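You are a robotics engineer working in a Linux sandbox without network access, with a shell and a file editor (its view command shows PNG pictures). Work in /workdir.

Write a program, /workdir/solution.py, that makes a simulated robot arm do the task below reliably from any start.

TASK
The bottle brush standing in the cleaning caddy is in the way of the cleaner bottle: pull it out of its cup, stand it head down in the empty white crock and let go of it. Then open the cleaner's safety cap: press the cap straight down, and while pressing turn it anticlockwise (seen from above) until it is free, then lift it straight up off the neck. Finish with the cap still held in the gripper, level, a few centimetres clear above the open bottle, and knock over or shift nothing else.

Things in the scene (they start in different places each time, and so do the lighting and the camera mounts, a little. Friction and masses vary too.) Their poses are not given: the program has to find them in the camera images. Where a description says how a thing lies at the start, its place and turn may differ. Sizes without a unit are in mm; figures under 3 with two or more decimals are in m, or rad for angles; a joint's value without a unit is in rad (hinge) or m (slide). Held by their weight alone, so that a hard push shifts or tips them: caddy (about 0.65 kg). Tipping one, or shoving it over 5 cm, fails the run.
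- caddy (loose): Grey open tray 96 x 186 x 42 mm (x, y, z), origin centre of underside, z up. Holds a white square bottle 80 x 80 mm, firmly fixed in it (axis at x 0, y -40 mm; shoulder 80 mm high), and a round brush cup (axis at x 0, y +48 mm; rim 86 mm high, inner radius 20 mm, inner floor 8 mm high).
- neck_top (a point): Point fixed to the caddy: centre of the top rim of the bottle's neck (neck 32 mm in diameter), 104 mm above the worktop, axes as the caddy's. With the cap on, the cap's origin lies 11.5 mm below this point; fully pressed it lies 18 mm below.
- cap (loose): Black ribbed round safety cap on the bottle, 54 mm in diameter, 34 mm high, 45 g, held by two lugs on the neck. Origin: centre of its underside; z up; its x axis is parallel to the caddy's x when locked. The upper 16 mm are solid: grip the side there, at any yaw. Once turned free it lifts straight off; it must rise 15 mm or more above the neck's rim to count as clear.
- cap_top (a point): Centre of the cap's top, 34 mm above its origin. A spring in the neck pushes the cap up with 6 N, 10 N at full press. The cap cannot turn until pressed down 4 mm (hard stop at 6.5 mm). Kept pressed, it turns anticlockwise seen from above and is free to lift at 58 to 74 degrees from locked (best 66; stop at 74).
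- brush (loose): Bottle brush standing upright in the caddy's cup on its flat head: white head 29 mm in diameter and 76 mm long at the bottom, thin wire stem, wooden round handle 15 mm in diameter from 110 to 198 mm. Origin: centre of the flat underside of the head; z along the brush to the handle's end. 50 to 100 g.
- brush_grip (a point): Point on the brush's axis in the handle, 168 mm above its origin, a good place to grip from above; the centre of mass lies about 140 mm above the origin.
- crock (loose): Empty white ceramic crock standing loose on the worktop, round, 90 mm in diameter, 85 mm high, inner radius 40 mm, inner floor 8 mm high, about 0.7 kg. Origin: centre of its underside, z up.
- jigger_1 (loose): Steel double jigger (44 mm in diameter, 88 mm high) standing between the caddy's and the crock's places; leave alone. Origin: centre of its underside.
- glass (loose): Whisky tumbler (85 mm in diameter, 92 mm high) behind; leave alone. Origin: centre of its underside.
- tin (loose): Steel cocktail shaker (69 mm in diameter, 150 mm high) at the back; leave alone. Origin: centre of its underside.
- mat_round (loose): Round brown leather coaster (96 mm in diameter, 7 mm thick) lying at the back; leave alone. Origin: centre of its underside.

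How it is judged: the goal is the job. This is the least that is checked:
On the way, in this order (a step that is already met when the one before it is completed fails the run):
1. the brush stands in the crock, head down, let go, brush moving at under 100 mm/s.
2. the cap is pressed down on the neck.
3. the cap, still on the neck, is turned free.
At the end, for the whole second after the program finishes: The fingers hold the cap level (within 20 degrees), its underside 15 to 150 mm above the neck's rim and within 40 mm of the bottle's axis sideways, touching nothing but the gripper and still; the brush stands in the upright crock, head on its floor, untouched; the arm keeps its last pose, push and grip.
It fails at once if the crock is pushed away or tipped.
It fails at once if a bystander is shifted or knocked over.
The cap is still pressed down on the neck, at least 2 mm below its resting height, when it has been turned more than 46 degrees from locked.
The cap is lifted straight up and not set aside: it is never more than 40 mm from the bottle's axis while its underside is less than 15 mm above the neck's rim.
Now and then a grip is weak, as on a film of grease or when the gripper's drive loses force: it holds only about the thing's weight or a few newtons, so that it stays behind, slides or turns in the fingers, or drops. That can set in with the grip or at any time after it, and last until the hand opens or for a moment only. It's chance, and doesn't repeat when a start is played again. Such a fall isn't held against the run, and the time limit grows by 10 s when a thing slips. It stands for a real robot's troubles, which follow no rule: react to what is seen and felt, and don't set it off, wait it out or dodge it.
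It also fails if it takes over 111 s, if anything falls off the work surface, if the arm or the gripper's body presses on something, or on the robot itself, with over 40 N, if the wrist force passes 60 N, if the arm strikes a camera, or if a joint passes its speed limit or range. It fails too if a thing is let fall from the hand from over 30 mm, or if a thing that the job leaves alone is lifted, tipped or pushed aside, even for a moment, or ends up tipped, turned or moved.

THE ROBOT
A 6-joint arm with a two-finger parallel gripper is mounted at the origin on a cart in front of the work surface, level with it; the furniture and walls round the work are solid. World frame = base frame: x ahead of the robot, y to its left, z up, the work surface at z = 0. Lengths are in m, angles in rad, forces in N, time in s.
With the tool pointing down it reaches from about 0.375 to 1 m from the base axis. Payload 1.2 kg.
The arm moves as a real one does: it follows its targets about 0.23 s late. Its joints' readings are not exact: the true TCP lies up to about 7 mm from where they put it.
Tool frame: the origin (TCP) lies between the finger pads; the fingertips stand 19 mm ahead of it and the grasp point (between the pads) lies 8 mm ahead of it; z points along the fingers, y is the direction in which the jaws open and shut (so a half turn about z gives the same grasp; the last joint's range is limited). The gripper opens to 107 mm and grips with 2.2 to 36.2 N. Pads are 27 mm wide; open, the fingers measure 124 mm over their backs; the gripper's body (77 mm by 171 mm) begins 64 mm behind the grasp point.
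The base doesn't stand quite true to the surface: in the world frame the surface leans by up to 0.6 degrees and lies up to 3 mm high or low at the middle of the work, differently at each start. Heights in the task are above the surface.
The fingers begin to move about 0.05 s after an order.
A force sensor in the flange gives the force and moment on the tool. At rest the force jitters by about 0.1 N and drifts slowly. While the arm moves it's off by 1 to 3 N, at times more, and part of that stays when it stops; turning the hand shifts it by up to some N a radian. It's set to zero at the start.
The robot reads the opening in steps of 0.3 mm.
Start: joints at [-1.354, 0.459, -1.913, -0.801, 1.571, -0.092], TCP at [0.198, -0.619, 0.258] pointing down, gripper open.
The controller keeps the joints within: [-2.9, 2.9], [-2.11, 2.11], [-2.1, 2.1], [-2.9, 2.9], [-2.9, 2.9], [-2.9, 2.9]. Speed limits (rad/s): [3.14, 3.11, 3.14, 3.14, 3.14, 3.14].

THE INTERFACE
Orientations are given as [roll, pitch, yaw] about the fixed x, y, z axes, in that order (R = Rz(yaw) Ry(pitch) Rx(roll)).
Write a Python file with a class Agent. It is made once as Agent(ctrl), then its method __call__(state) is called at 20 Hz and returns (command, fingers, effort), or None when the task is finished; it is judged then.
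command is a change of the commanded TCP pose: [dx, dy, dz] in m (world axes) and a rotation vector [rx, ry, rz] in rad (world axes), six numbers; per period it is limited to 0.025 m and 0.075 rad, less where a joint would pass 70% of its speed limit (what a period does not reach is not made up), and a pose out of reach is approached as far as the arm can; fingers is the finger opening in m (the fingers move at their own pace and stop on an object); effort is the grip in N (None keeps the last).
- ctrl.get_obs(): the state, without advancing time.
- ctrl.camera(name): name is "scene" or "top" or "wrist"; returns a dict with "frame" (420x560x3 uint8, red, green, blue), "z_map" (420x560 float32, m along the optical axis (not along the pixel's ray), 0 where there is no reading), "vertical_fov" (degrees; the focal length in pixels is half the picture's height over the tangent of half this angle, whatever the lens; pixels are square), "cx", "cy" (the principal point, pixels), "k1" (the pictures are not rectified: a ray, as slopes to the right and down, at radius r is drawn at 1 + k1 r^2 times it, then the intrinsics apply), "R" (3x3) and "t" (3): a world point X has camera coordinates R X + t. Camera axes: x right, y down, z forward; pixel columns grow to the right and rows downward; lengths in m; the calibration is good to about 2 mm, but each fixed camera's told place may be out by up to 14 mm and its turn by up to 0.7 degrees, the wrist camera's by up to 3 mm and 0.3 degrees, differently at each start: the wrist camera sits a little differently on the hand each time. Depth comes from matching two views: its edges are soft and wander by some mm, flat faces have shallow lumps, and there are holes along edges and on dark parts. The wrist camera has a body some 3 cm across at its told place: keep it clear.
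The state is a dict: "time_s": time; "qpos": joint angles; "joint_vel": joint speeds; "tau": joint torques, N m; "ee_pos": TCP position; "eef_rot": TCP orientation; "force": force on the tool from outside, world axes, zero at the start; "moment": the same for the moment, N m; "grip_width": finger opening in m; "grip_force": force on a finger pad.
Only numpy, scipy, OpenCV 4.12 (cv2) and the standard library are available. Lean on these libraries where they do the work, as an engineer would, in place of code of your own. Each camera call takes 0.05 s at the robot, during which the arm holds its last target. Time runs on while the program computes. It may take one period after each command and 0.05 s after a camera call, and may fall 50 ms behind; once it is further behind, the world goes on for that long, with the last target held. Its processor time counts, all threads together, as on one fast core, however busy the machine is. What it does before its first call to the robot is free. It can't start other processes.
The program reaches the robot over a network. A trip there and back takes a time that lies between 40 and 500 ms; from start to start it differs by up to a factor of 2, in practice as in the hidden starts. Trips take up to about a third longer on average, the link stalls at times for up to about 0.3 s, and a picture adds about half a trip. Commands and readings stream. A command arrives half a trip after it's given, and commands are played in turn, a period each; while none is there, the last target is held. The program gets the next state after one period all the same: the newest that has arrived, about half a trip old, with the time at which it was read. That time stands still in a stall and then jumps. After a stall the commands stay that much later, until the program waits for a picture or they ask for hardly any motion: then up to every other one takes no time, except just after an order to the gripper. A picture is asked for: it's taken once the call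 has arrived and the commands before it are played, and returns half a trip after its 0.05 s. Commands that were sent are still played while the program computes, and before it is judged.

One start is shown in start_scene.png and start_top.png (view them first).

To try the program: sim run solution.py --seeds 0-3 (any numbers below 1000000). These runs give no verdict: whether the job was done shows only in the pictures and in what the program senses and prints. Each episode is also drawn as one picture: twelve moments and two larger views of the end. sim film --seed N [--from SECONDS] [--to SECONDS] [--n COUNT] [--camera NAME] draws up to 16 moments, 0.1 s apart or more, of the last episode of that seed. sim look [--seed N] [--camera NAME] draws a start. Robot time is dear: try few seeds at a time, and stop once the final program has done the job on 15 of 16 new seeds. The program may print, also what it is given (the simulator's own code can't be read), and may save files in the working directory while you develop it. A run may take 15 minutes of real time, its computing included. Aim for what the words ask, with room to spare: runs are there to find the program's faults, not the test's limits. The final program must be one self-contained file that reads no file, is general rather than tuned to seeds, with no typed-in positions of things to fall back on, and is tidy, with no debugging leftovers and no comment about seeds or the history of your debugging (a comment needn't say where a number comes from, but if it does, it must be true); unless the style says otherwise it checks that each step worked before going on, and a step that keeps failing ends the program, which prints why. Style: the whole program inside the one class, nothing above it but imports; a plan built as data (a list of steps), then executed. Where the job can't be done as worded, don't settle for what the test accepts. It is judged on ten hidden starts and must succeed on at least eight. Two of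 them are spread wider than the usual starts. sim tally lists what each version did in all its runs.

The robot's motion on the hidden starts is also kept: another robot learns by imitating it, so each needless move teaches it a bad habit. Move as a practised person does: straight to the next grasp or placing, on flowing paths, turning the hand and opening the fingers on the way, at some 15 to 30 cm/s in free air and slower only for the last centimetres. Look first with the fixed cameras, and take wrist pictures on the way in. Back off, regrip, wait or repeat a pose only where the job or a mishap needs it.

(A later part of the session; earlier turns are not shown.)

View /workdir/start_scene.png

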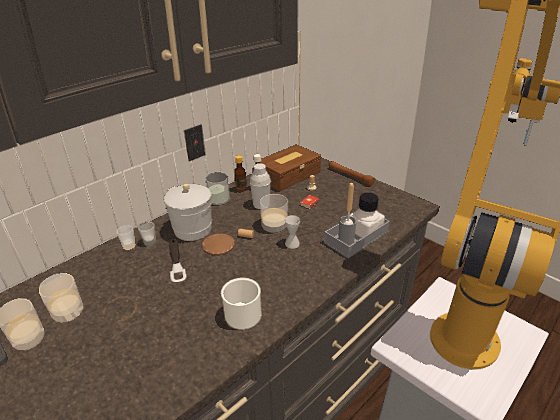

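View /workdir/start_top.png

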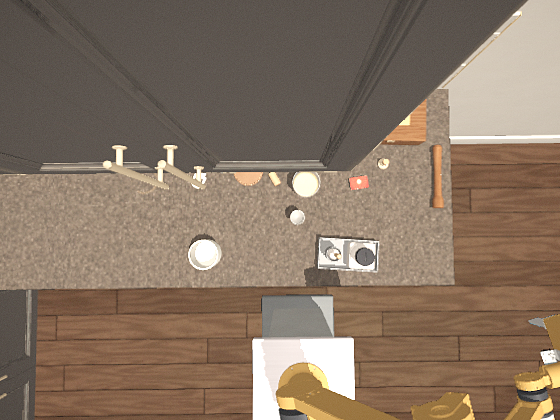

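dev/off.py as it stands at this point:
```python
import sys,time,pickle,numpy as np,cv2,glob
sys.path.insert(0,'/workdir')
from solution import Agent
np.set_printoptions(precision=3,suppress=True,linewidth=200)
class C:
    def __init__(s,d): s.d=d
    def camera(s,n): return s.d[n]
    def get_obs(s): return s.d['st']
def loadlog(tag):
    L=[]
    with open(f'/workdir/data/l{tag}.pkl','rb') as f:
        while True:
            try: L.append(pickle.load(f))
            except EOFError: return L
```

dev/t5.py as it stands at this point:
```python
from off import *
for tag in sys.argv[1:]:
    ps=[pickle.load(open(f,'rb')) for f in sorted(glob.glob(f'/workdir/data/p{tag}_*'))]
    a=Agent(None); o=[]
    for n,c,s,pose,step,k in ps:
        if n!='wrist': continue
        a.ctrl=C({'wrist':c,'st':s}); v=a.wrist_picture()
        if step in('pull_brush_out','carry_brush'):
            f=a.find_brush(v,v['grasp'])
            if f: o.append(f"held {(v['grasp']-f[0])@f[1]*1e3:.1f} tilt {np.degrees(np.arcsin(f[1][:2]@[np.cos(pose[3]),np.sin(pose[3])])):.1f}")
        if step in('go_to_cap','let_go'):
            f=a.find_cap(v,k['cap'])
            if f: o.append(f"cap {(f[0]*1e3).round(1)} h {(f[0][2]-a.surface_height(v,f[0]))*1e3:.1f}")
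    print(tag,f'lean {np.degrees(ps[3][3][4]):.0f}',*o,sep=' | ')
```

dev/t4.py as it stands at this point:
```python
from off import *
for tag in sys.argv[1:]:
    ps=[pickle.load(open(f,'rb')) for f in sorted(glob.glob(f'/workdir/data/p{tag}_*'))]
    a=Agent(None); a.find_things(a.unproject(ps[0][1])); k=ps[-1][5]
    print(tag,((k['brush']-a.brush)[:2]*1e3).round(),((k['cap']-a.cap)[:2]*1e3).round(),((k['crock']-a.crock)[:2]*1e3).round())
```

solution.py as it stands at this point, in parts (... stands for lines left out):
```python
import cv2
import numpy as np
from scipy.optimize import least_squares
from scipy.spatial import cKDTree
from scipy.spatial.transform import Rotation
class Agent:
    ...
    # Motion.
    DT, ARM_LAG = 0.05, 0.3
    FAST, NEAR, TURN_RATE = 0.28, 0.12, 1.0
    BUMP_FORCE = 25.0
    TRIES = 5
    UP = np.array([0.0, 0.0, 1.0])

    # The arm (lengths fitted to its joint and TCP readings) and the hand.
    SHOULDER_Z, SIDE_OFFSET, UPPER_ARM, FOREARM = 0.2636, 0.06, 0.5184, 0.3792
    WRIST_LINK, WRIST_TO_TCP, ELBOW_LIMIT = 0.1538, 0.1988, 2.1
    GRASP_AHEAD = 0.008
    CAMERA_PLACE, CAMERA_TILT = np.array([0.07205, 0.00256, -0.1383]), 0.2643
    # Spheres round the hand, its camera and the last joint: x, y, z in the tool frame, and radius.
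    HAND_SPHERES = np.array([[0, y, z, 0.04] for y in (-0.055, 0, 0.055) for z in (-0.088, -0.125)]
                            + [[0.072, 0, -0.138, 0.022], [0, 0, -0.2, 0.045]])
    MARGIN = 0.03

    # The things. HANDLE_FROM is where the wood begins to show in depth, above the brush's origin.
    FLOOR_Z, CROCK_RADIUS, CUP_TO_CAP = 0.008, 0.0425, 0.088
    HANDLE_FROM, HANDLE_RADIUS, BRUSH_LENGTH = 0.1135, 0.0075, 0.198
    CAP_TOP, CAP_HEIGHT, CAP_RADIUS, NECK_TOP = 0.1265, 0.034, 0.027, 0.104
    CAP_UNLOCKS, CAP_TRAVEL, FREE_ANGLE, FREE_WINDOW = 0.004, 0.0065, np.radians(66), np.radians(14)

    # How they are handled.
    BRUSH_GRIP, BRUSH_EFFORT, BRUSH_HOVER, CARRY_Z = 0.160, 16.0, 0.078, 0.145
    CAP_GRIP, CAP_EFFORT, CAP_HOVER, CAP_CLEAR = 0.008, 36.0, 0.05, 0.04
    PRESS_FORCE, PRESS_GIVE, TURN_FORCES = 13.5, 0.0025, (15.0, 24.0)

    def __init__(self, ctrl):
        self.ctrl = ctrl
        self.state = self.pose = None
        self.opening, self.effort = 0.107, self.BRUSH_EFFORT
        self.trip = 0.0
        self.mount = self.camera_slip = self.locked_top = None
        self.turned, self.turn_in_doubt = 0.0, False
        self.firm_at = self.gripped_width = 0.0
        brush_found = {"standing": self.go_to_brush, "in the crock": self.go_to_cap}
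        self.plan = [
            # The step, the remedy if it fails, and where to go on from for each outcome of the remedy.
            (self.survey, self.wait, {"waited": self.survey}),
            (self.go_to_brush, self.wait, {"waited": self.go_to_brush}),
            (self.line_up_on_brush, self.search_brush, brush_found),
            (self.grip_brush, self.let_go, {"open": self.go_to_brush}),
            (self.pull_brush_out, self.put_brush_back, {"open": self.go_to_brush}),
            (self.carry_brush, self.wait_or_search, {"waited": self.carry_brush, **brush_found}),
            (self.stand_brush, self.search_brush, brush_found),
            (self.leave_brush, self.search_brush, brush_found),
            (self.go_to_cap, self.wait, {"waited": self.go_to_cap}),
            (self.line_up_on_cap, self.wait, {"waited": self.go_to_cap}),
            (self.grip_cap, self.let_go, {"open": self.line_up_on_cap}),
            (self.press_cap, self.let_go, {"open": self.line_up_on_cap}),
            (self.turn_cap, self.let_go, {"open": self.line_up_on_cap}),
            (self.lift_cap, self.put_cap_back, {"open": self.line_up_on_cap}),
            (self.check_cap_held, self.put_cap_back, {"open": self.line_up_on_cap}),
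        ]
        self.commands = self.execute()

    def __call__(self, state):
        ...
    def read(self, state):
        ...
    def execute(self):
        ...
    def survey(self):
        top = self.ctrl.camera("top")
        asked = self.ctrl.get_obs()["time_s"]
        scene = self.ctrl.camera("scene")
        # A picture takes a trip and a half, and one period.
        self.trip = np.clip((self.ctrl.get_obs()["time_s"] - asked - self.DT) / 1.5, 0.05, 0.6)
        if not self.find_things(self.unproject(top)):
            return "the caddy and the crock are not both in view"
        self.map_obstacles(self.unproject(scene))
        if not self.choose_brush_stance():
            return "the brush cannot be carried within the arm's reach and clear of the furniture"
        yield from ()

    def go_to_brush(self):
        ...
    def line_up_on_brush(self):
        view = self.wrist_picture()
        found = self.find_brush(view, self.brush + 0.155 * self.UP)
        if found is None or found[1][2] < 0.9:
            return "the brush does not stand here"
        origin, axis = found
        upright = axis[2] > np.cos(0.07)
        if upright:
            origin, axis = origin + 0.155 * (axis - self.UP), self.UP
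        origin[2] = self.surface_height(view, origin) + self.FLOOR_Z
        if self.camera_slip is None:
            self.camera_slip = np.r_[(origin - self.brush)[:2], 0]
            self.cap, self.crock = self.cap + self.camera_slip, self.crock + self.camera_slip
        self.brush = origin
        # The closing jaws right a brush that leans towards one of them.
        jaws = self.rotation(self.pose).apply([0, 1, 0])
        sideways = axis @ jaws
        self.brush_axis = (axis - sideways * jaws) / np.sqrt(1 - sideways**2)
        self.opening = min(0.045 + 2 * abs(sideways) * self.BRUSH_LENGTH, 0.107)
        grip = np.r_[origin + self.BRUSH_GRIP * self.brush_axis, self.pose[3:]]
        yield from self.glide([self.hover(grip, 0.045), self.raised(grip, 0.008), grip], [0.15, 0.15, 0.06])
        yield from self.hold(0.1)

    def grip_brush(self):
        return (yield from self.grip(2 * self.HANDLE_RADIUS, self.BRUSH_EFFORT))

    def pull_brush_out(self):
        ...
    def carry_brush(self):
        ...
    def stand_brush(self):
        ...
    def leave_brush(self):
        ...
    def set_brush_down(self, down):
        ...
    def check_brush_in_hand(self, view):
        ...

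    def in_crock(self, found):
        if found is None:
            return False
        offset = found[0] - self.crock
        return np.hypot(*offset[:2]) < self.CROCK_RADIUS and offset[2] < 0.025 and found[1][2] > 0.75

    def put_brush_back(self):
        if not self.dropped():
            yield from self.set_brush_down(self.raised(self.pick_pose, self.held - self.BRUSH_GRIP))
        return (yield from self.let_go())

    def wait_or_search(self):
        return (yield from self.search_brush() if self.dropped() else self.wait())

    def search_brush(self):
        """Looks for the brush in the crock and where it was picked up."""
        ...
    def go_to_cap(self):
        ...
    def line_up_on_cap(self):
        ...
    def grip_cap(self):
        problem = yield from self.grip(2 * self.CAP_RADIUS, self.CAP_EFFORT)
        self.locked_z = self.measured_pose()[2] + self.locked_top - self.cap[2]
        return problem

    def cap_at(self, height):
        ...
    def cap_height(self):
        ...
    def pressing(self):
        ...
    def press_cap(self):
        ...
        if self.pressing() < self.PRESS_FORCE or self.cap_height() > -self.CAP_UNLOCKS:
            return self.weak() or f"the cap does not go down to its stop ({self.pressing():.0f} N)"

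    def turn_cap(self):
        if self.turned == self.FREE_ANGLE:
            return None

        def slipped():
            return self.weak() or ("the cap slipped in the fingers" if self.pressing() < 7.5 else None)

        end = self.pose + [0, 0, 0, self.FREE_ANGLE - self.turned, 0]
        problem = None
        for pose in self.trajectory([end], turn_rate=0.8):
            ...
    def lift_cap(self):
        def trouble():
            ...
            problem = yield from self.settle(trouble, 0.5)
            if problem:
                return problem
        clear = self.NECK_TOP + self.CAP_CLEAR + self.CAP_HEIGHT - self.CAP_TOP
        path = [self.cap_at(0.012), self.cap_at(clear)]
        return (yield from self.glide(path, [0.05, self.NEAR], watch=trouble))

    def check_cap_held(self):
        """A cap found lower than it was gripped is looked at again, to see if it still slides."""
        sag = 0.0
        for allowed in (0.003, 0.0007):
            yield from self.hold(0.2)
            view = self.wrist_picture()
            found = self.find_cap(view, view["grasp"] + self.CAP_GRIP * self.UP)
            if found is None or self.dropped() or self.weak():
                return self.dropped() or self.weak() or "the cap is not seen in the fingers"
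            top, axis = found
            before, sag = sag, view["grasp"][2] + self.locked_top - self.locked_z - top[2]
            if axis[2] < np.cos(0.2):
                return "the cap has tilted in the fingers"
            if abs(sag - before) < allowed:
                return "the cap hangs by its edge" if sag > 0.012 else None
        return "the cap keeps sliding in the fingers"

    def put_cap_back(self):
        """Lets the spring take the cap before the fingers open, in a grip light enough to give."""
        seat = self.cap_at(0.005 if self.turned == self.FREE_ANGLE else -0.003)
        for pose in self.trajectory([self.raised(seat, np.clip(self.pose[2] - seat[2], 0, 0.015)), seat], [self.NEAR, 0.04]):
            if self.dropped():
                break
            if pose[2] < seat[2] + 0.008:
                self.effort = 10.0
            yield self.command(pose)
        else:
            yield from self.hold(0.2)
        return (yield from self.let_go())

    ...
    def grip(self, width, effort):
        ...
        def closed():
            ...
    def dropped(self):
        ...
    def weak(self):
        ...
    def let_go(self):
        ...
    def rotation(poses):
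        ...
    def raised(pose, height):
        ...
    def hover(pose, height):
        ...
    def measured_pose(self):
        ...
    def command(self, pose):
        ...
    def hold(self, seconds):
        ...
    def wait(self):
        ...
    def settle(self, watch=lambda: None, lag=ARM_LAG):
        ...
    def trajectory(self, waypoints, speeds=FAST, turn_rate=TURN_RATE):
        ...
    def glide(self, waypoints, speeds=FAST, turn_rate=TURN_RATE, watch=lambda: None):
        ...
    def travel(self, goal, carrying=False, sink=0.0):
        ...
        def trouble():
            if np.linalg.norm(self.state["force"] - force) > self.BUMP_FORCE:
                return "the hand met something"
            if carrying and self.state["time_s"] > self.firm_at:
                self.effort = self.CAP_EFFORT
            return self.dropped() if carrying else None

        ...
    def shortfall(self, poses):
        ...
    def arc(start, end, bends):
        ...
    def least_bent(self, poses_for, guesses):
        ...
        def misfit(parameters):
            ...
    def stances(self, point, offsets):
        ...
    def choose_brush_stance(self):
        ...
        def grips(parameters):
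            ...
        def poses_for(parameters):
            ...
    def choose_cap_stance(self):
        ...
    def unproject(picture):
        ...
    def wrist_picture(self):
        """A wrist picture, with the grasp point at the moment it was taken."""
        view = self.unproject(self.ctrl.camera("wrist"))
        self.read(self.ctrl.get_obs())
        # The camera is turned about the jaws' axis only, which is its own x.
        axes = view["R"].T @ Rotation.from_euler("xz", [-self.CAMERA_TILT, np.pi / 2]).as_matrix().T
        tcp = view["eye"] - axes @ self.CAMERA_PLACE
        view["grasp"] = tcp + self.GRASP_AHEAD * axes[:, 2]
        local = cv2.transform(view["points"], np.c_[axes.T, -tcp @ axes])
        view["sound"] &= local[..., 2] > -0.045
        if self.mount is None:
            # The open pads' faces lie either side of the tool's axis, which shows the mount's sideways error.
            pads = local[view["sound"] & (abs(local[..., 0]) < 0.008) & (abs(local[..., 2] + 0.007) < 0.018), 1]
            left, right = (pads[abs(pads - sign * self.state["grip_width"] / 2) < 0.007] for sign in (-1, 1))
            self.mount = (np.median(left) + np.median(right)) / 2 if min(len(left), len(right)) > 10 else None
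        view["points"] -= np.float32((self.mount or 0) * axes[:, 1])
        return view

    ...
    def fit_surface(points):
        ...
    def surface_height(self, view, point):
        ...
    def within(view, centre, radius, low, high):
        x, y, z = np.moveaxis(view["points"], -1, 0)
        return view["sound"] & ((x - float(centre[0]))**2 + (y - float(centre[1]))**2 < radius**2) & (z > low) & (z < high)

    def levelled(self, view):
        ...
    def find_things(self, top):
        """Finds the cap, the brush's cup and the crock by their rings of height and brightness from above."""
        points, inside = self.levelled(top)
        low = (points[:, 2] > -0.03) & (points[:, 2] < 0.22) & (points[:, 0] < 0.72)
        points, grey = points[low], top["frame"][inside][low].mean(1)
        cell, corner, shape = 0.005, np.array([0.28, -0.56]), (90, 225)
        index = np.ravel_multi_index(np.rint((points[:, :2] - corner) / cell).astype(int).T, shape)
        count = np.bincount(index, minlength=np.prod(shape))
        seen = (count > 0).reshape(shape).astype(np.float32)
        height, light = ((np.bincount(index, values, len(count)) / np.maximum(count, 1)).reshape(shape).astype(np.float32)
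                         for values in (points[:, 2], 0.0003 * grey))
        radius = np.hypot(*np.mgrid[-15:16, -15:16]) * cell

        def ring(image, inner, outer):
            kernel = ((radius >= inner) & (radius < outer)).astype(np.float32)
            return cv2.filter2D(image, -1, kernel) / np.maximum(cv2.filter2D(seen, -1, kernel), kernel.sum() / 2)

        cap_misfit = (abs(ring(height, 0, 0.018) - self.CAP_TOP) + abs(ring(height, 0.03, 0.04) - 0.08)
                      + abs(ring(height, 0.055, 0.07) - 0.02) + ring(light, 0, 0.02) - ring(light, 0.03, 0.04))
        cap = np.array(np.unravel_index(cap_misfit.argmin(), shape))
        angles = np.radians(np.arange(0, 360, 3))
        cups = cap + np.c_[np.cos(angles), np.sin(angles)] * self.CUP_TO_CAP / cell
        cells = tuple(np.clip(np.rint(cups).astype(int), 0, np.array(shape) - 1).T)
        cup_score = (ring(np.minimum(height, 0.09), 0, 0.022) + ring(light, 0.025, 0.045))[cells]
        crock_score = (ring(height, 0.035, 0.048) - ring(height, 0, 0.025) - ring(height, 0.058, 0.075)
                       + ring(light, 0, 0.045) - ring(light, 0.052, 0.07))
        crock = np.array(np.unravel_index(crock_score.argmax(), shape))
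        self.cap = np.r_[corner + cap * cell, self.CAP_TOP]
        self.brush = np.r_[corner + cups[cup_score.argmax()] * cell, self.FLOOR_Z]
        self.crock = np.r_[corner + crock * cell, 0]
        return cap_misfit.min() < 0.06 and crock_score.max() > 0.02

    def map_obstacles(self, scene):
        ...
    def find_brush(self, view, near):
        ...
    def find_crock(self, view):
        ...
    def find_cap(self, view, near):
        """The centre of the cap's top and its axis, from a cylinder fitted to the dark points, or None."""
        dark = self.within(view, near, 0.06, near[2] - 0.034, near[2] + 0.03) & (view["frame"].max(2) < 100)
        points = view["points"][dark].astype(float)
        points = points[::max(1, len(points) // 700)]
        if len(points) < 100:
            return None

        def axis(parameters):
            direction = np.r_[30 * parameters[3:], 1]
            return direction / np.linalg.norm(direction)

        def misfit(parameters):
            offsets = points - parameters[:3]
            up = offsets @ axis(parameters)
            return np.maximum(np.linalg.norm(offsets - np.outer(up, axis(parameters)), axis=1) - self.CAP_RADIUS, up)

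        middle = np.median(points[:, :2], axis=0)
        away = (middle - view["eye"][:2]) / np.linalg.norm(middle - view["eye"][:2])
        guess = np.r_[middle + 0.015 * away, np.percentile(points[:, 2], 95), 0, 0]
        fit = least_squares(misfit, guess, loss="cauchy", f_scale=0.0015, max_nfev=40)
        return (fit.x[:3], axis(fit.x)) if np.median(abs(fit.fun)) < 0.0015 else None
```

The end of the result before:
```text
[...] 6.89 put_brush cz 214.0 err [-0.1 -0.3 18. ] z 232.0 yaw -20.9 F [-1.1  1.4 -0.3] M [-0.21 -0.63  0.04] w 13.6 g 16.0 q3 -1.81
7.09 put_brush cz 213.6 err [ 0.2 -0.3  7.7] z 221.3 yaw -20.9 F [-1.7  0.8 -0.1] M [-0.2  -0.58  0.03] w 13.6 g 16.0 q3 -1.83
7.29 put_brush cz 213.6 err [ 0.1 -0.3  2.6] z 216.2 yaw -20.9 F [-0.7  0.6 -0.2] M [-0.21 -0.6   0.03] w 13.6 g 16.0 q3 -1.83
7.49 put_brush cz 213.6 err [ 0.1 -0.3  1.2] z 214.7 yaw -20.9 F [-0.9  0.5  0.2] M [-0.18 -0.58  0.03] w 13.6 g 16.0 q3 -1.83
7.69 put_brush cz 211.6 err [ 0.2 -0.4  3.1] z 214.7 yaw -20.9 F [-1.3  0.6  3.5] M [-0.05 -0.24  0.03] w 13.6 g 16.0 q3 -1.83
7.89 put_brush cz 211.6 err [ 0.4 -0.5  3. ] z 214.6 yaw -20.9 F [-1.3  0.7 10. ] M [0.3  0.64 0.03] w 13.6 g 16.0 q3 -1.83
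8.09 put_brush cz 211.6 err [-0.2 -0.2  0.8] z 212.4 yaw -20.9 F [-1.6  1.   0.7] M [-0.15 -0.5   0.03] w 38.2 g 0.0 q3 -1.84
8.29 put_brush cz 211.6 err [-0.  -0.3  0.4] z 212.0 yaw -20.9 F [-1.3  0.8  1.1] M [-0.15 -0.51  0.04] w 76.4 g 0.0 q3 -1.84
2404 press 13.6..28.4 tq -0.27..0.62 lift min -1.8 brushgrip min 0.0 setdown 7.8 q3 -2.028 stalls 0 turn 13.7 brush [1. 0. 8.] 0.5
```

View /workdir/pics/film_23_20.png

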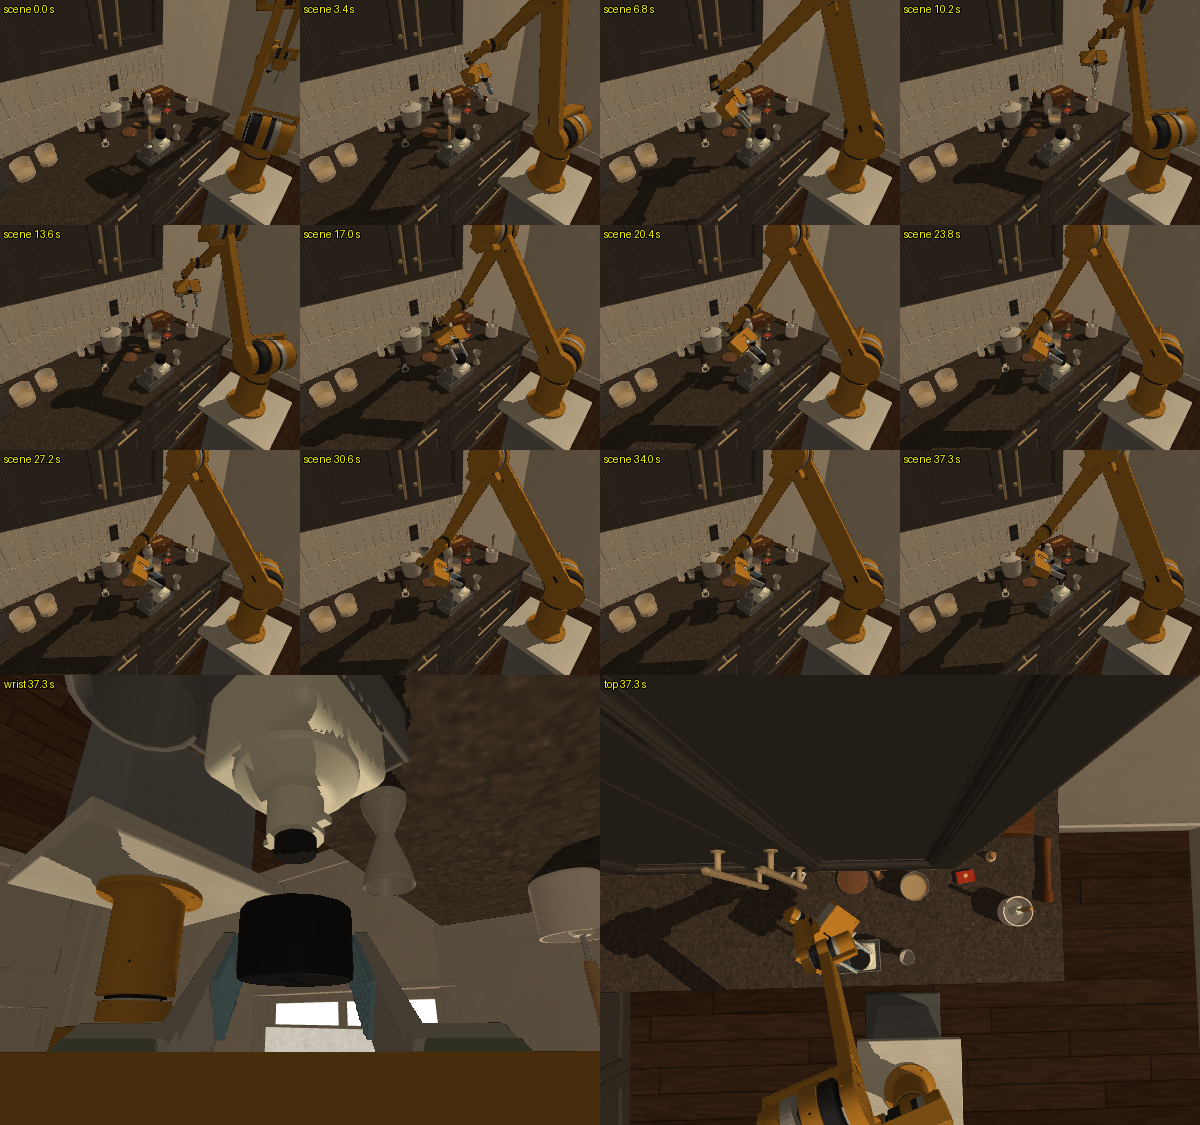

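```bash
cd /workdir; python3 - <<'E'
s=open('solution.py').read()
def rep(a,b,n=1):
    global s
    assert s.count(a)==n,(a,s.count(a)); s=s.replace(a,b)
def between(a,b,new):
    global s
    i=s.index(a); j=s.index(b,i); s=s[:i]+new+s[j:]
between("        def slipped():","    def check_cap_held",'''        last_force, reached = self.pressing(), self.pose[3]

        def slipped():
            nonlocal last_force, reached
            if self.weak() or self.pressing() < 7.5:
                return "the cap slipped in the fingers"
            # A slip too brief to stop for may still have cost some of the turn.
            self.turn_in_doubt |= self.pressing() < last_force - 6 or self.firm_at < self.state["time_s"]
            last_force, reached = self.pressing(), self.measured_pose()[3]

        end = self.pose + [0, 0, 0, self.FREE_ANGLE - self.turned, 0]
        problem = None
        for pose in self.trajectory([end], turn_rate=0.75):
            excess = self.pressing() - np.clip(self.pressing(), *self.TURN_FORCES)
            pose[2] = self.pose[2] + 2.5e-5 * np.clip(excess, -3, 6)
            yield self.command(pose)
            problem = slipped()
            if problem:
                break
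        problem = problem or (yield from self.settle(slipped, 0.2))
        self.turned = self.FREE_ANGLE
        if problem:
            # The cap may have followed the hand some of the way. It is guessed far enough on to spare
            # its end stop; if that leaves it short of free, the lift feels it.
            guess = max(reached, self.pose[3] - self.FREE_WINDOW) - self.cap_stance[0]
            self.turned, self.turn_in_doubt = min(guess, self.FREE_ANGLE), True
        return problem

    def lift_cap(self):
        def locked(least_push):
            if self.pressing() < least_push:
                self.turned, self.turn_in_doubt = self.FREE_ANGLE - self.FREE_WINDOW, True
                return "the cap is still locked"

        def trouble():
            return self.dropped() or self.weak() or locked(-2.5 if self.cap_height() < 0.001 else -6)

        # The spring keeps pushing a free cap up past the height at which the lugs stop a locked one.
        if self.turn_in_doubt and self.cap_height() < -self.CAP_UNLOCKS:
            yield from self.glide([self.cap_at(-0.002)], 0.03)
            problem = yield from self.settle(lambda: self.weak() or locked(2), 0.5)
            if problem:
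                return problem
        clear = self.NECK_TOP + self.CAP_CLEAR + self.CAP_HEIGHT - self.CAP_TOP
        path = [self.cap_at(0.012), self.cap_at(clear)]
        return (yield from self.glide(path, [0.05, self.NEAR], watch=trouble))

''')
rep("if self.turned == self.FREE_ANGLE else -0.003)","if self.turned == self.FREE_ANGLE else -self.CAP_UNLOCKS)")
rep("np.radians(14)","np.radians(13)")
open('solution.py','w').write(s)
E
cat > dev/t6.py <<'E'
from off import *
import inspect,solution,re
from scipy.optimize import least_squares
src=open('/workdir/solution.py').read().replace("        return cap_misfit.min() <","        self.maps=cap_misfit,crock_score,cup_score\n        return cap_misfit.min() <"); ns={}; exec(src,ns); A=ns['Agent']
def second(m):
    i=np.unravel_index(m.argmax(),m.shape); mm=m.copy(); mm[max(i[0]-12,0):i[0]+13,max(i[1]-12,0):i[1]+13]=-9
    return f"{m.max():.3f}/{mm.max():.3f}"
for tag in sorted({f.split('/p')[-1][:4] for f in glob.glob('/workdir/data/p[0-9]*')}):
    ps=[pickle.load(open(f,'rb')) for f in sorted(glob.glob(f'/workdir/data/p{tag}_*'))]
    a=A(None); a.find_things(a.unproject(ps[0][1])); o=['cap',second(-a.maps[0]),'crock',second(a.maps[1])]; cups=[]
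    for n,c,s,pose,step,k in ps:
        if n!='wrist': continue
        a.ctrl=C({'wrist':c,'st':s}); v=a.wrist_picture(); fr=c['frame'].astype(float)
        if step=='go_to_brush':
            m=a.within(v,k['brush'],.04,.14,.195); o+=['wood',np.percentile(fr[m][:,2]/fr[m][:,0],[50,90]).round(2)]
        if step=='go_to_cap':
            f=a.find_cap(v,k['cap']); m=a.within(v,f[0],.023,f[0][2]-.002,f[0][2]+.002); o+=['top',m.sum(),np.percentile(fr[m].max(1),[50,95])]; cap0=f[0]
        if step in('lift_cap','check_cap_held'):
            m=a.within(v,cap0,.03,cap0[2]-.034,cap0[2]-.014); p=v['points'][m][:,:2]
            if len(p)>30:
                m=a.within(v,cap0,.03,cap0[2]-.021,cap0[2]-.014); p=v['points'][m][:,:2].astype(float)
                r=least_squares(lambda x:np.linalg.norm(p-x[:2],axis=1)-.0115,cap0[:2],loss='cauchy',f_scale=.001) if len(p)>20 else None
                if r: o+=['neck',((r.x[:2]-cap0[:2])*1e3).round(1)]
    print(tag,*o)
E
python3 dev/t6.py
```

```text
1486 cap 0.021/-0.095 crock 0.059/0.029 wood [0.48 0.52] top 2097 [21. 34.] neck [-0.7 -1.7]
2404 cap 0.007/-0.121 crock 0.055/0.020 wood [0.49 0.5 ] wood [0.49 0.5 ] top 2194 [31. 57.] neck [-1.1  0. ]
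2443 cap -0.001/-0.094 crock 0.055/0.025 wood [0.53 0.56] top 2033 [34. 54.] neck [-1.5  0.4]
3755 cap 0.021/-0.096 crock 0.056/0.028 wood [0.51 0.52] top 1042 [37. 43.] neck [10.5 11.2] neck [ 1.8 -1.2]
4372 cap 0.004/-0.112 crock 0.059/0.028 wood [0.53 0.53] top 3296 [72. 80.] neck [-0.5 -0.4]
4903 cap 0.029/-0.080 crock 0.064/0.031 wood [0.48 0.49] top 3605 [29. 32.] neck [-0.2 -0.4]
6341 cap 0.019/-0.106 crock 0.054/0.026 wood [0.52 0.53] top 2116 [49. 53.] neck [-0.2 -2.4]
6547 cap 0.016/-0.106 crock 0.059/0.027 wood [0.54 0.54] top 4333 [43. 48.] neck [0.5 0.1]
6576 cap 0.015/-0.092 crock 0.054/0.022 wood [0.5  0.51] top 2601 [37. 41.] neck [-1.5 -1.7]
6726 cap 0.007/-0.092 crock 0.063/0.022 wood [0.52 0.52] top 3379 [32. 46.] neck [0.3 1.3]
6899 cap 0.030/-0.102 crock 0.062/0.030 wood [0.48 0.49] top 1706 [38. 48.] neck [-0.9 -0.7]
9371 cap 0.017/-0.097 crock 0.065/0.028 wood [0.48 0.49] top 3163 [38. 44.] neck [ 0.1 -2.7]
```

```bash
cd /workdir; python3 - <<'E'
s=open('solution.py').read()
def rep(a,b,n=1):
    global s
    assert s.count(a)==n,(a,s.count(a)); s=s.replace(a,b)
def between(a,b,new):
    global s
    i=s.index(a); j=s.index(b,i); s=s[:i]+new+s[j:]
between("    BRUSH_GRIP, BRUSH_EFFORT","        brush_found =",'''    LIGHT_EFFORT, FULL_EFFORT = 16.0, 36.0
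    BRUSH_GRIP, BRUSH_HOVER, CARRY_Z = 0.160, 0.078, 0.145
    CAP_GRIP, CAP_HOVER, CAP_CLEAR = 0.008, 0.05, 0.04
    PRESS_FORCE, PRESS_GIVE, TURN_FORCES = 13.5, 0.0025, (15.0, 24.0)

    def __init__(self, ctrl):
        self.ctrl = ctrl
        # The robot: last readings, commanded pose and fingers, the link's round trip, the wrist camera's offset.
        self.state = self.pose = self.trip = self.mount = None
        self.opening, self.effort = 0.107, self.LIGHT_EFFORT
        # The scene: the brush's and the crock's origins, the cap's top, and the stances chosen for them.
        self.brush = self.crock = self.cap = self.obstacles = self.survey_shift = None
        self.pick_stance = self.place_stance = self.cap_stance = None
        # The grip: when it was last firm, its width, and the upward force just before it.
        self.firm_at = self.gripped_width = self.unloaded = 0.0
        # The brush in the hand: where it was taken, its axis there, its length below the grasp point, its tilt.
        self.pick_pose = self.brush_axis = self.held = self.brush_tilt = None
        # The cap: the heights of its top and of the hand on it when locked, and how far it has been turned.
        self.locked_top = self.locked_z = None
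        self.turned, self.turn_in_doubt = 0.0, False

''')
s=s.replace("self.BRUSH_EFFORT","self.LIGHT_EFFORT").replace("self.CAP_EFFORT","self.FULL_EFFORT").replace("camera_slip","survey_shift")
rep("        yield from ()\n","        yield from ()  # This step only looks.\n")
rep('''    def put_brush_back(self):
        if not self.dropped():
''','''    def put_brush_back(self):
        yield from self.settle(self.dropped, 0.15)
        if not self.dropped():
            self.check_brush_in_hand(self.wrist_picture())
''')
rep('''        view["points"] -= np.float32((self.mount or 0) * axes[:, 1])
''','''        mount = self.mount or 0.0
        view["points"] -= np.float32(mount * axes[:, 1])
        beyond_pads = abs(local[..., 1] - mount) - self.state["grip_width"] / 2
        view["sound"] &= ~((abs(local[..., 0]) < 0.02) & (local[..., 2] < 0.024) & (abs(beyond_pads - 0.01) < 0.01))
''')
rep('''"""A wrist picture, with the grasp point at the moment it was taken."""''','''"""A wrist picture with the hand masked out, and the grasp point at the moment it was taken."""''')
rep('''        # The camera is turned about the jaws' axis only, which is its own x.
''','')
rep('.max(2) < 100','.max(2) < 140')
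rep('''            if carrying and self.state["time_s"] > self.firm_at:
                self.effort = self.FULL_EFFORT
''','''            if carrying and self.state["time_s"] > self.firm_at:
                self.effort = self.FULL_EFFORT  # The grip is giving: squeeze harder.
''')
rep("    # The arm (lengths fitted to its joint and TCP readings) and the hand.","    # The arm (lengths fitted to its joint and TCP readings), the hand, and the wrist camera's told mount.")
rep('''        for pose in self.trajectory([self.raised(seat, np.clip(self.pose[2] - seat[2], 0, 0.015)), seat], [self.NEAR, 0.04]):
''','''        near = self.raised(seat, np.clip(self.pose[2] - seat[2], 0, 0.015))
        for pose in self.trajectory([near, seat], [self.NEAR, 0.04]):
''')
rep('''        return view["sound"] & ((x - float(centre[0]))**2 + (y - float(centre[1]))**2 < radius**2) & (z > low) & (z < high)
''','''        near = (x - float(centre[0]))**2 + (y - float(centre[1]))**2 < radius**2
        return view["sound"] & near & (z > low) & (z < high)
''')
rep('''        height, light = ((np.bincount(index, values, len(count)) / np.maximum(count, 1)).reshape(shape).astype(np.float32)
                         for values in (points[:, 2], 0.0003 * grey))
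''','''        # Brightness is scaled so that it weighs about as much as height.
        height, light = (np.float32(np.bincount(index, values, len(count)) / np.maximum(count, 1)).reshape(shape)
                         for values in (points[:, 2], 0.0003 * grey))
''')
open('solution.py','w').write(s)
E
sed -i 's/camera_slip/survey_shift/' dev/tail.py; awk 'length>120{print FILENAME":"NR}' solution.py; python3 dev/t5.py 4903 1486 6726 6341 2443 4372; sed -n 1,420p solution.py
```

```text
4903 | lean 31 | held 159.7 tilt -1.7 | held 159.3 tilt -1.7 | cap [ 450.5 -381.5  131.6] h 125.7
1486 | lean 45 | held 162.3 tilt -1.6 | held 161.6 tilt -1.6 | cap [ 419.6 -158.1  128.2] h 125.6
6726 | lean 53 | held 161.3 tilt -0.7 | held 161.2 tilt -0.9 | cap [ 542.5 -158.2  133.5] h 126.6 | cap [ 542.3 -158.2  133.8] h 126.8
6341 | lean 29 | held 157.5 tilt -1.5 | held 158.2 tilt -1.7 | cap [444.1 236.4 128.8] h 127.5 | cap [443.9 236.  129.4] h 127.5
2443 | lean 45 | held 162.1 tilt -0.9 | held 162.6 tilt -0.9 | cap [ 429.8 -226.9  126. ] h 126.0
4372 | lean 26 | held 158.8 tilt -2.5 | held 157.4 tilt -2.5 | cap [493.3 256.6 128.5] h 126.9 | cap [493.1 256.  128.7] h 126.9
import cv2
import numpy as np
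from scipy.optimize import least_squares
from scipy.spatial import cKDTree
from scipy.spatial.transform import Rotation


class Agent:
    """Stands the brush in the crock, then presses, turns and lifts the safety cap.

    A hand pose is [x, y, z, heading, lean]: the grasp point, the direction of the camera's
    side of the hand, and how far the hand leans that way. The jaws always close level.
    The elbow's limit keeps an upright hand too far out, so the hand works leaning.

    A step is a generator of commands. It returns nothing if it worked, and otherwise why not.
    """

    # Motion.
    DT, ARM_LAG = 0.05, 0.3
    FAST, NEAR, TURN_RATE = 0.28, 0.12, 1.0
    BUMP_FORCE = 25.0
    TRIES = 5
    UP = np.array([0.0, 0.0, 1.0])

    # The arm (lengths fitted to its joint and TCP readings), the hand, and the wrist camera's told mount.
    SHOULDER_Z, SIDE_OFFSET, UPPER_ARM, FOREARM = 0.2636, 0.06, 0.5184, 0.3792
    WRIST_LINK, WRIST_TO_TCP, ELBOW_LIMIT = 0.1538, 0.1988, 2.1
    GRASP_AHEAD = 0.008
    CAMERA_PLACE, CAMERA_TILT = np.array([0.07205, 0.00256, -0.1383]), 0.2643
    # Spheres round the hand, its camera and the last joint: x, y, z in the tool frame, and radius.
    HAND_SPHERES = np.array([[0, y, z, 0.04] for y in (-0.055, 0, 0.055) for z in (-0.088, -0.125)]
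                            + [[0.072, 0, -0.138, 0.022], [0, 0, -0.2, 0.045]])
    MARGIN = 0.03

    # The things. HANDLE_FROM is where the wood begins to show in depth, above the brush's origin.
    FLOOR_Z, CROCK_RADIUS, CUP_TO_CAP = 0.008, 0.0425, 0.088
    HANDLE_FROM, HANDLE_RADIUS, BRUSH_LENGTH = 0.1135, 0.0075, 0.198
    CAP_TOP, CAP_HEIGHT, CAP_RADIUS, NECK_TOP = 0.1265, 0.034, 0.027, 0.104
    CAP_UNLOCKS, CAP_TRAVEL, FREE_ANGLE, FREE_WINDOW = 0.004, 0.0065, np.radians(66), np.radians(13)

    # How they are handled.
    LIGHT_EFFORT, FULL_EFFORT = 16.0, 36.0
    BRUSH_GRIP, BRUSH_HOVER, CARRY_Z = 0.160, 0.078, 0.145
    CAP_GRIP, CAP_HOVER, CAP_CLEAR = 0.008, 0.05, 0.04
    PRESS_FORCE, PRESS_GIVE, TURN_FORCES = 13.5, 0.0025, (15.0, 24.0)

    def __init__(self, ctrl):
        self.ctrl = ctrl
        # The robot: last readings, commanded pose and fingers, the link's round trip, the wrist camera's offset.
        self.state = self.pose = self.trip = self.mount = None
        self.opening, self.effort = 0.107, self.LIGHT_EFFORT
        # The scene: the brush's and the crock's origins, the cap's top, and the stances chosen for them.
        self.brush = self.crock = self.cap = self.obstacles = self.survey_shift = None
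        self.pick_stance = self.place_stance = self.cap_stance = None
        # The grip: when it was last firm, its width, and the upward force just before it.
        self.firm_at = self.gripped_width = self.unloaded = 0.0
        # The brush in the hand: where it was taken, its axis there, its length below the grasp point, its tilt.
        self.pick_pose = self.brush_axis = self.held = self.brush_tilt = None
        # The cap: the heights of its top and of the hand on it when locked, and how far it has been turned.
        self.locked_top = self.locked_z = None
        self.turned, self.turn_in_doubt = 0.0, False

        brush_found = {"standing": self.go_to_brush, "in the crock": self.go_to_cap}
        self.plan = [
            # The step, the remedy if it fails, and where to go on from for each outcome of the remedy.
            (self.survey, self.wait, {"waited": self.survey}),
            (self.go_to_brush, self.wait, {"waited": self.go_to_brush}),
            (self.line_up_on_brush, self.search_brush, brush_found),
            (self.grip_brush, self.let_go, {"open": self.go_to_brush}),
            (self.pull_brush_out, self.put_brush_back, {"open": self.go_to_brush}),
            (self.carry_brush, self.wait_or_search, {"waited": self.carry_brush, **brush_found}),
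            (self.stand_brush, self.search_brush, brush_found),
            (self.leave_brush, self.search_brush, brush_found),
            (self.go_to_cap, self.wait, {"waited": self.go_to_cap}),
            (self.line_up_on_cap, self.wait, {"waited": self.go_to_cap}),
            (self.grip_cap, self.let_go, {"open": self.line_up_on_cap}),
            (self.press_cap, self.let_go, {"open": self.line_up_on_cap}),
            (self.turn_cap, self.let_go, {"open": self.line_up_on_cap}),
            (self.lift_cap, self.put_cap_back, {"open": self.line_up_on_cap}),
            (self.check_cap_held, self.put_cap_back, {"open": self.line_up_on_cap}),
        ]
        self.commands = self.execute()

    def __call__(self, state):
        self.read(state)
        return next(self.commands, None)

    def read(self, state):
        self.state = state
        if state["grip_force"] > 0.5 * self.effort:
            self.firm_at = state["time_s"]

    def execute(self):
        self.pose = self.measured_pose()
        steps = [step for step, _, _ in self.plan]
        failures = [0] * len(steps)
        index = 0
        while index < len(steps):
            step, remedy, onward = self.plan[index]
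            problem = yield from step()
            if not problem:
                index += 1
                continue
            failures[index] += 1
            print(f"{self.state['time_s']:.1f} s, {step.__name__}: {problem}")
            if failures[index] == self.TRIES:
                print(f"Giving up: {step.__name__} keeps failing: {problem}.")
                return
            outcome = yield from remedy()
            if outcome not in onward:
                print(f"Giving up: {outcome}.")
                return
            index = steps.index(onward[outcome])
        print(f"{self.state['time_s']:.1f} s, done: the brush stands in the crock and the cap is held clear.")

    # ---- The brush ----

    def survey(self):
        top = self.ctrl.camera("top")
        asked = self.ctrl.get_obs()["time_s"]
        scene = self.ctrl.camera("scene")
        # A picture takes a trip and a half, and one period.
        self.trip = np.clip((self.ctrl.get_obs()["time_s"] - asked - self.DT) / 1.5, 0.05, 0.6)
        if not self.find_things(self.unproject(top)):
            return "the caddy and the crock are not both in view"
        self.map_obstacles(self.unproject(scene))
        if not self.choose_brush_stance():
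            return "the brush cannot be carried within the arm's reach and clear of the furniture"
        yield from ()  # This step only looks.

    def go_to_brush(self):
        self.opening = 0.08
        grip = np.r_[self.brush + self.BRUSH_GRIP * self.UP, self.pick_stance]
        return (yield from self.travel(self.hover(grip, self.BRUSH_HOVER)))

    def line_up_on_brush(self):
        view = self.wrist_picture()
        found = self.find_brush(view, self.brush + 0.155 * self.UP)
        if found is None or found[1][2] < 0.9:
            return "the brush does not stand here"
        origin, axis = found
        upright = axis[2] > np.cos(0.07)
        if upright:
            origin, axis = origin + 0.155 * (axis - self.UP), self.UP
        origin[2] = self.surface_height(view, origin) + self.FLOOR_Z
        if self.survey_shift is None:
            self.survey_shift = np.r_[(origin - self.brush)[:2], 0]
            self.cap, self.crock = self.cap + self.survey_shift, self.crock + self.survey_shift
        self.brush = origin
        # The closing jaws right a brush that leans towards one of them.
        jaws = self.rotation(self.pose).apply([0, 1, 0])
        sideways = axis @ jaws
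        self.brush_axis = (axis - sideways * jaws) / np.sqrt(1 - sideways**2)
        self.opening = min(0.045 + 2 * abs(sideways) * self.BRUSH_LENGTH, 0.107)
        grip = np.r_[origin + self.BRUSH_GRIP * self.brush_axis, self.pose[3:]]
        yield from self.glide([self.hover(grip, 0.045), self.raised(grip, 0.008), grip], [0.15, 0.15, 0.06])
        yield from self.hold(0.1)

    def grip_brush(self):
        return (yield from self.grip(2 * self.HANDLE_RADIUS, self.LIGHT_EFFORT))

    def pull_brush_out(self):
        self.pick_pose, self.held = self.pose, self.BRUSH_GRIP
        out = self.pose + np.r_[0.085 * self.brush_axis, 0, 0]
        clear = self.raised(out, self.CARRY_Z - self.FLOOR_Z - 0.085)
        problem = yield from self.glide([out, clear], 0.22, watch=lambda: self.dropped() or self.weak())
        problem = problem or self.check_brush_in_hand(self.wrist_picture())
        if not problem and self.held > self.BRUSH_GRIP + 0.012:
            problem = "the brush is sliding out of the fingers"
        return problem

    def carry_brush(self):
        above = np.r_[self.crock + (self.CARRY_Z - 0.01 + self.held) * self.UP, self.place_stance[0], self.pose[4]]
        problem = yield from self.travel(above, carrying=True, sink=0.025)
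        if problem:
            return problem
        view = self.wrist_picture()
        crock = self.find_crock(view)
        if crock is None:
            return "the crock is not where it was seen"
        self.crock = crock
        return self.check_brush_in_hand(view)

    def stand_brush(self):
        down = np.r_[self.crock + (self.FLOOR_Z + self.held) * self.UP, self.pose[3], self.pose[4] + self.brush_tilt]
        return (yield from self.set_brush_down(down))

    def leave_brush(self):
        self.opening = 0.08
        yield from self.hold(0.2)
        yield from self.glide([self.hover(self.pose, self.BRUSH_HOVER + self.BRUSH_GRIP - self.held)], 0.2)
        if not self.in_crock(self.find_brush(self.wrist_picture(), self.crock + 0.16 * self.UP)):
            return "the brush does not stand in the crock"

    def set_brush_down(self, down):
        """Lowers the brush until the floor under it is felt. The grip is light enough to give before the arm does."""
        height = max(self.pose[2] - down[2], 0)
        path = [self.raised(down, min(z, height)) for z in (0.085, 0.012, -0.0005)]
        unloaded = self.state["force"][2]
        for pose in self.trajectory(path, [0.15, 0.2, 0.03]):
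            if self.dropped():
                return self.dropped()
            if self.measured_pose()[2] > down[2] + 0.06:
                unloaded += 0.3 * (self.state["force"][2] - unloaded)
            elif self.state["force"][2] > unloaded + 6:
                break
            if pose[2] < down[2] + 0.04:
                self.effort = self.LIGHT_EFFORT
            yield self.command(pose)
        for _ in range(3):
            if (yield from self.settle(lambda: self.dropped() or self.state["force"][2] > unloaded + 2)) or self.weak():
                break
            yield from self.glide([self.raised(self.pose, -0.002)])
        return self.dropped()

    def check_brush_in_hand(self, view):
        """Measures how far below the grasp point the brush now ends, and its tilt about the jaws' axis."""
        found = None if self.dropped() else self.find_brush(view, view["grasp"])
        if found is None:
            return "the brush is no longer in the fingers"
        origin, axis = found
        held = (view["grasp"] - origin) @ axis
        if abs(held - self.held) > 0.005:
            self.held = held
        tilt = -np.arcsin(axis[:2] @ [np.cos(self.pose[3]), np.sin(self.pose[3])])
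        self.brush_tilt = tilt if abs(tilt) > 0.06 else 0.0

    def in_crock(self, found):
        if found is None:
            return False
        offset = found[0] - self.crock
        return np.hypot(*offset[:2]) < self.CROCK_RADIUS and offset[2] < 0.025 and found[1][2] > 0.75

    def put_brush_back(self):
        yield from self.settle(self.dropped, 0.15)
        if not self.dropped():
            self.check_brush_in_hand(self.wrist_picture())
            yield from self.set_brush_down(self.raised(self.pick_pose, self.held - self.BRUSH_GRIP))
        return (yield from self.let_go())

    def wait_or_search(self):
        return (yield from self.search_brush() if self.dropped() else self.wait())

    def search_brush(self):
        """Looks for the brush in the crock and where it was picked up."""
        yield from self.let_go()
        rise = self.FLOOR_Z + self.BRUSH_GRIP + self.BRUSH_HOVER - self.pose[2]
        yield from self.glide([self.hover(self.pose, max(rise, 0))], self.NEAR)
        yield from self.hold(0.3)
        view = self.wrist_picture()
        if self.in_crock(self.find_brush(view, self.crock + 0.15 * self.UP)):
            return "in the crock"
        found = self.find_brush(view, self.brush + 0.15 * self.UP)
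        if found is None or found[1][2] < 0.9:
            return "the brush stands neither in its cup nor in the crock"
        self.brush[:2] = found[0][:2]
        return "standing"

    # ---- The cap ----

    def go_to_cap(self):
        standing = self.crock + np.outer(np.arange(0.09, 0.21, 0.02), self.UP)
        self.obstacles = cKDTree(np.vstack([self.obstacles.data, standing]))
        if not self.choose_cap_stance():
            return "the cap is out of reach"
        self.opening = 0.085
        grip = np.r_[self.cap - self.CAP_GRIP * self.UP, self.cap_stance + [self.turned, 0]]
        return (yield from self.travel(self.hover(grip, self.CAP_HOVER)))

    def line_up_on_cap(self):
        found = self.find_cap(self.wrist_picture(), self.cap)
        if found is None or np.linalg.norm((found[0] - self.cap)[:2]) > 0.04:
            return "the cap is not on the bottle"
        self.cap = found[0]
        if self.locked_top is None:
            self.locked_top = self.cap[2]
        grip = np.r_[self.cap - self.CAP_GRIP * self.UP, self.cap_stance + [self.turned, 0]]
        self.opening = 0.075
        height = np.clip(self.pose[2] - grip[2], 0, 0.028)
        path = [self.hover(grip, height), self.raised(grip, height / 5), grip]
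        yield from self.glide(path, [self.NEAR, self.NEAR, 0.04])
        yield from self.hold(0.2)

    def grip_cap(self):
        problem = yield from self.grip(2 * self.CAP_RADIUS, self.FULL_EFFORT)
        self.locked_z = self.measured_pose()[2] + self.locked_top - self.cap[2]
        return problem

    def cap_at(self, height):
        """The pose that holds the gripped cap this far above where it rested when locked."""
        return self.raised(self.pose, self.locked_z + height - self.pose[2])

    def cap_height(self):
        return self.measured_pose()[2] - self.locked_z

    def pressing(self):
        return self.state["force"][2] - self.unloaded

    def press_cap(self):
        if self.turned == self.FREE_ANGLE:
            return None
        yield from self.glide([self.cap_at(-self.CAP_TRAVEL - self.PRESS_GIVE)], 0.02)
        for _ in range(3):
            if (yield from self.settle(lambda: self.weak() or self.pressing() > self.PRESS_FORCE, 0.5)):
                break
            if self.pressing() < 6:
                break
            yield from self.glide([self.raised(self.pose, -0.0008)])
        if self.pressing() < self.PRESS_FORCE or self.cap_height() > -self.CAP_UNLOCKS:
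            return self.weak() or f"the cap does not go down to its stop ({self.pressing():.0f} N)"

    def turn_cap(self):
        if self.turned == self.FREE_ANGLE:
            return None

        last_force, reached = self.pressing(), self.pose[3]

        def slipped():
            nonlocal last_force, reached
            if self.weak() or self.pressing() < 7.5:
                return "the cap slipped in the fingers"
            # A slip too brief to stop for may still have cost some of the turn.
            self.turn_in_doubt |= self.pressing() < last_force - 6 or self.firm_at < self.state["time_s"]
            last_force, reached = self.pressing(), self.measured_pose()[3]

        end = self.pose + [0, 0, 0, self.FREE_ANGLE - self.turned, 0]
        problem = None
        for pose in self.trajectory([end], turn_rate=0.75):
            excess = self.pressing() - np.clip(self.pressing(), *self.TURN_FORCES)
            pose[2] = self.pose[2] + 2.5e-5 * np.clip(excess, -3, 6)
            yield self.command(pose)
            problem = slipped()
            if problem:
                break
        problem = problem or (yield from self.settle(slipped, 0.2))
        self.turned = self.FREE_ANGLE
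        if problem:
            # The cap may have followed the hand some of the way. It is guessed far enough on to spare
            # its end stop; if that leaves it short of free, the lift feels it.
            guess = max(reached, self.pose[3] - self.FREE_WINDOW) - self.cap_stance[0]
            self.turned, self.turn_in_doubt = min(guess, self.FREE_ANGLE), True
        return problem

    def lift_cap(self):
        def locked(least_push):
            if self.pressing() < least_push:
                self.turned, self.turn_in_doubt = self.FREE_ANGLE - self.FREE_WINDOW, True
                return "the cap is still locked"

        def trouble():
            return self.dropped() or self.weak() or locked(-2.5 if self.cap_height() < 0.001 else -6)

        # The spring keeps pushing a free cap up past the height at which the lugs stop a locked one.
        if self.turn_in_doubt and self.cap_height() < -self.CAP_UNLOCKS:
            yield from self.glide([self.cap_at(-0.002)], 0.03)
            problem = yield from self.settle(lambda: self.weak() or locked(2), 0.5)
            if problem:
                return problem
        clear = self.NECK_TOP + self.CAP_CLEAR + self.CAP_HEIGHT - self.CAP_TOP
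        path = [self.cap_at(0.012), self.cap_at(clear)]
        return (yield from self.glide(path, [0.05, self.NEAR], watch=trouble))

    def check_cap_held(self):
        """A cap found lower than it was gripped is looked at again, to see if it still slides."""
        sag = 0.0
        for allowed in (0.003, 0.0007):
            yield from self.hold(0.2)
            view = self.wrist_picture()
            found = self.find_cap(view, view["grasp"] + self.CAP_GRIP * self.UP)
            if found is None or self.dropped() or self.weak():
                return self.dropped() or self.weak() or "the cap is not seen in the fingers"
            top, axis = found
            before, sag = sag, view["grasp"][2] + self.locked_top - self.locked_z - top[2]
            if axis[2] < np.cos(0.2):
                return "the cap has tilted in the fingers"
            if abs(sag - before) < allowed:
                return "the cap hangs by its edge" if sag > 0.012 else None
        return "the cap keeps sliding in the fingers"

    def put_cap_back(self):
        """Lets the spring take the cap before the fingers open, in a grip light enough to give."""
        seat = self.cap_at(0.005 if self.turned == self.FREE_ANGLE else -self.CAP_UNLOCKS)
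        near = self.raised(seat, np.clip(self.pose[2] - seat[2], 0, 0.015))
        for pose in self.trajectory([near, seat], [self.NEAR, 0.04]):
            if self.dropped():
                break
            if pose[2] < seat[2] + 0.008:
                self.effort = 10.0
            yield self.command(pose)
        else:
            yield from self.hold(0.2)
        return (yield from self.let_go())

    # ---- The fingers ----

    def grip(self, width, effort):
        """Closes on a thing of known width, and keeps the last force read before the pads touched it."""
        def closed():
            if self.state["grip_force"] < 0.5 and self.state["grip_width"] > width + 0.003:
                self.unloaded = self.state["force"][2]
            return self.state["grip_force"] > 0.7 * effort

        self.opening, self.effort = 0.0, effort
        yield from self.settle(closed, 0.7)
        yield from self.hold(0.05)
        self.gripped_width = self.state["grip_width"]
        if abs(self.gripped_width - width) > 0.004:
            return f"the fingers closed to {1000 * self.gripped_width:.0f} mm"
        return self.weak()

    def dropped(self):
        return "the fingers are empty" if self.state["grip_width"] < self.gripped_width - 0.005 else None

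    def weak(self):
        return "the grip is weak" if self.state["time_s"] > self.firm_at + 0.25 else None

    def let_go(self):
        self.opening = 0.08
        yield from self.hold(0.2)
        yield from self.settle()
```

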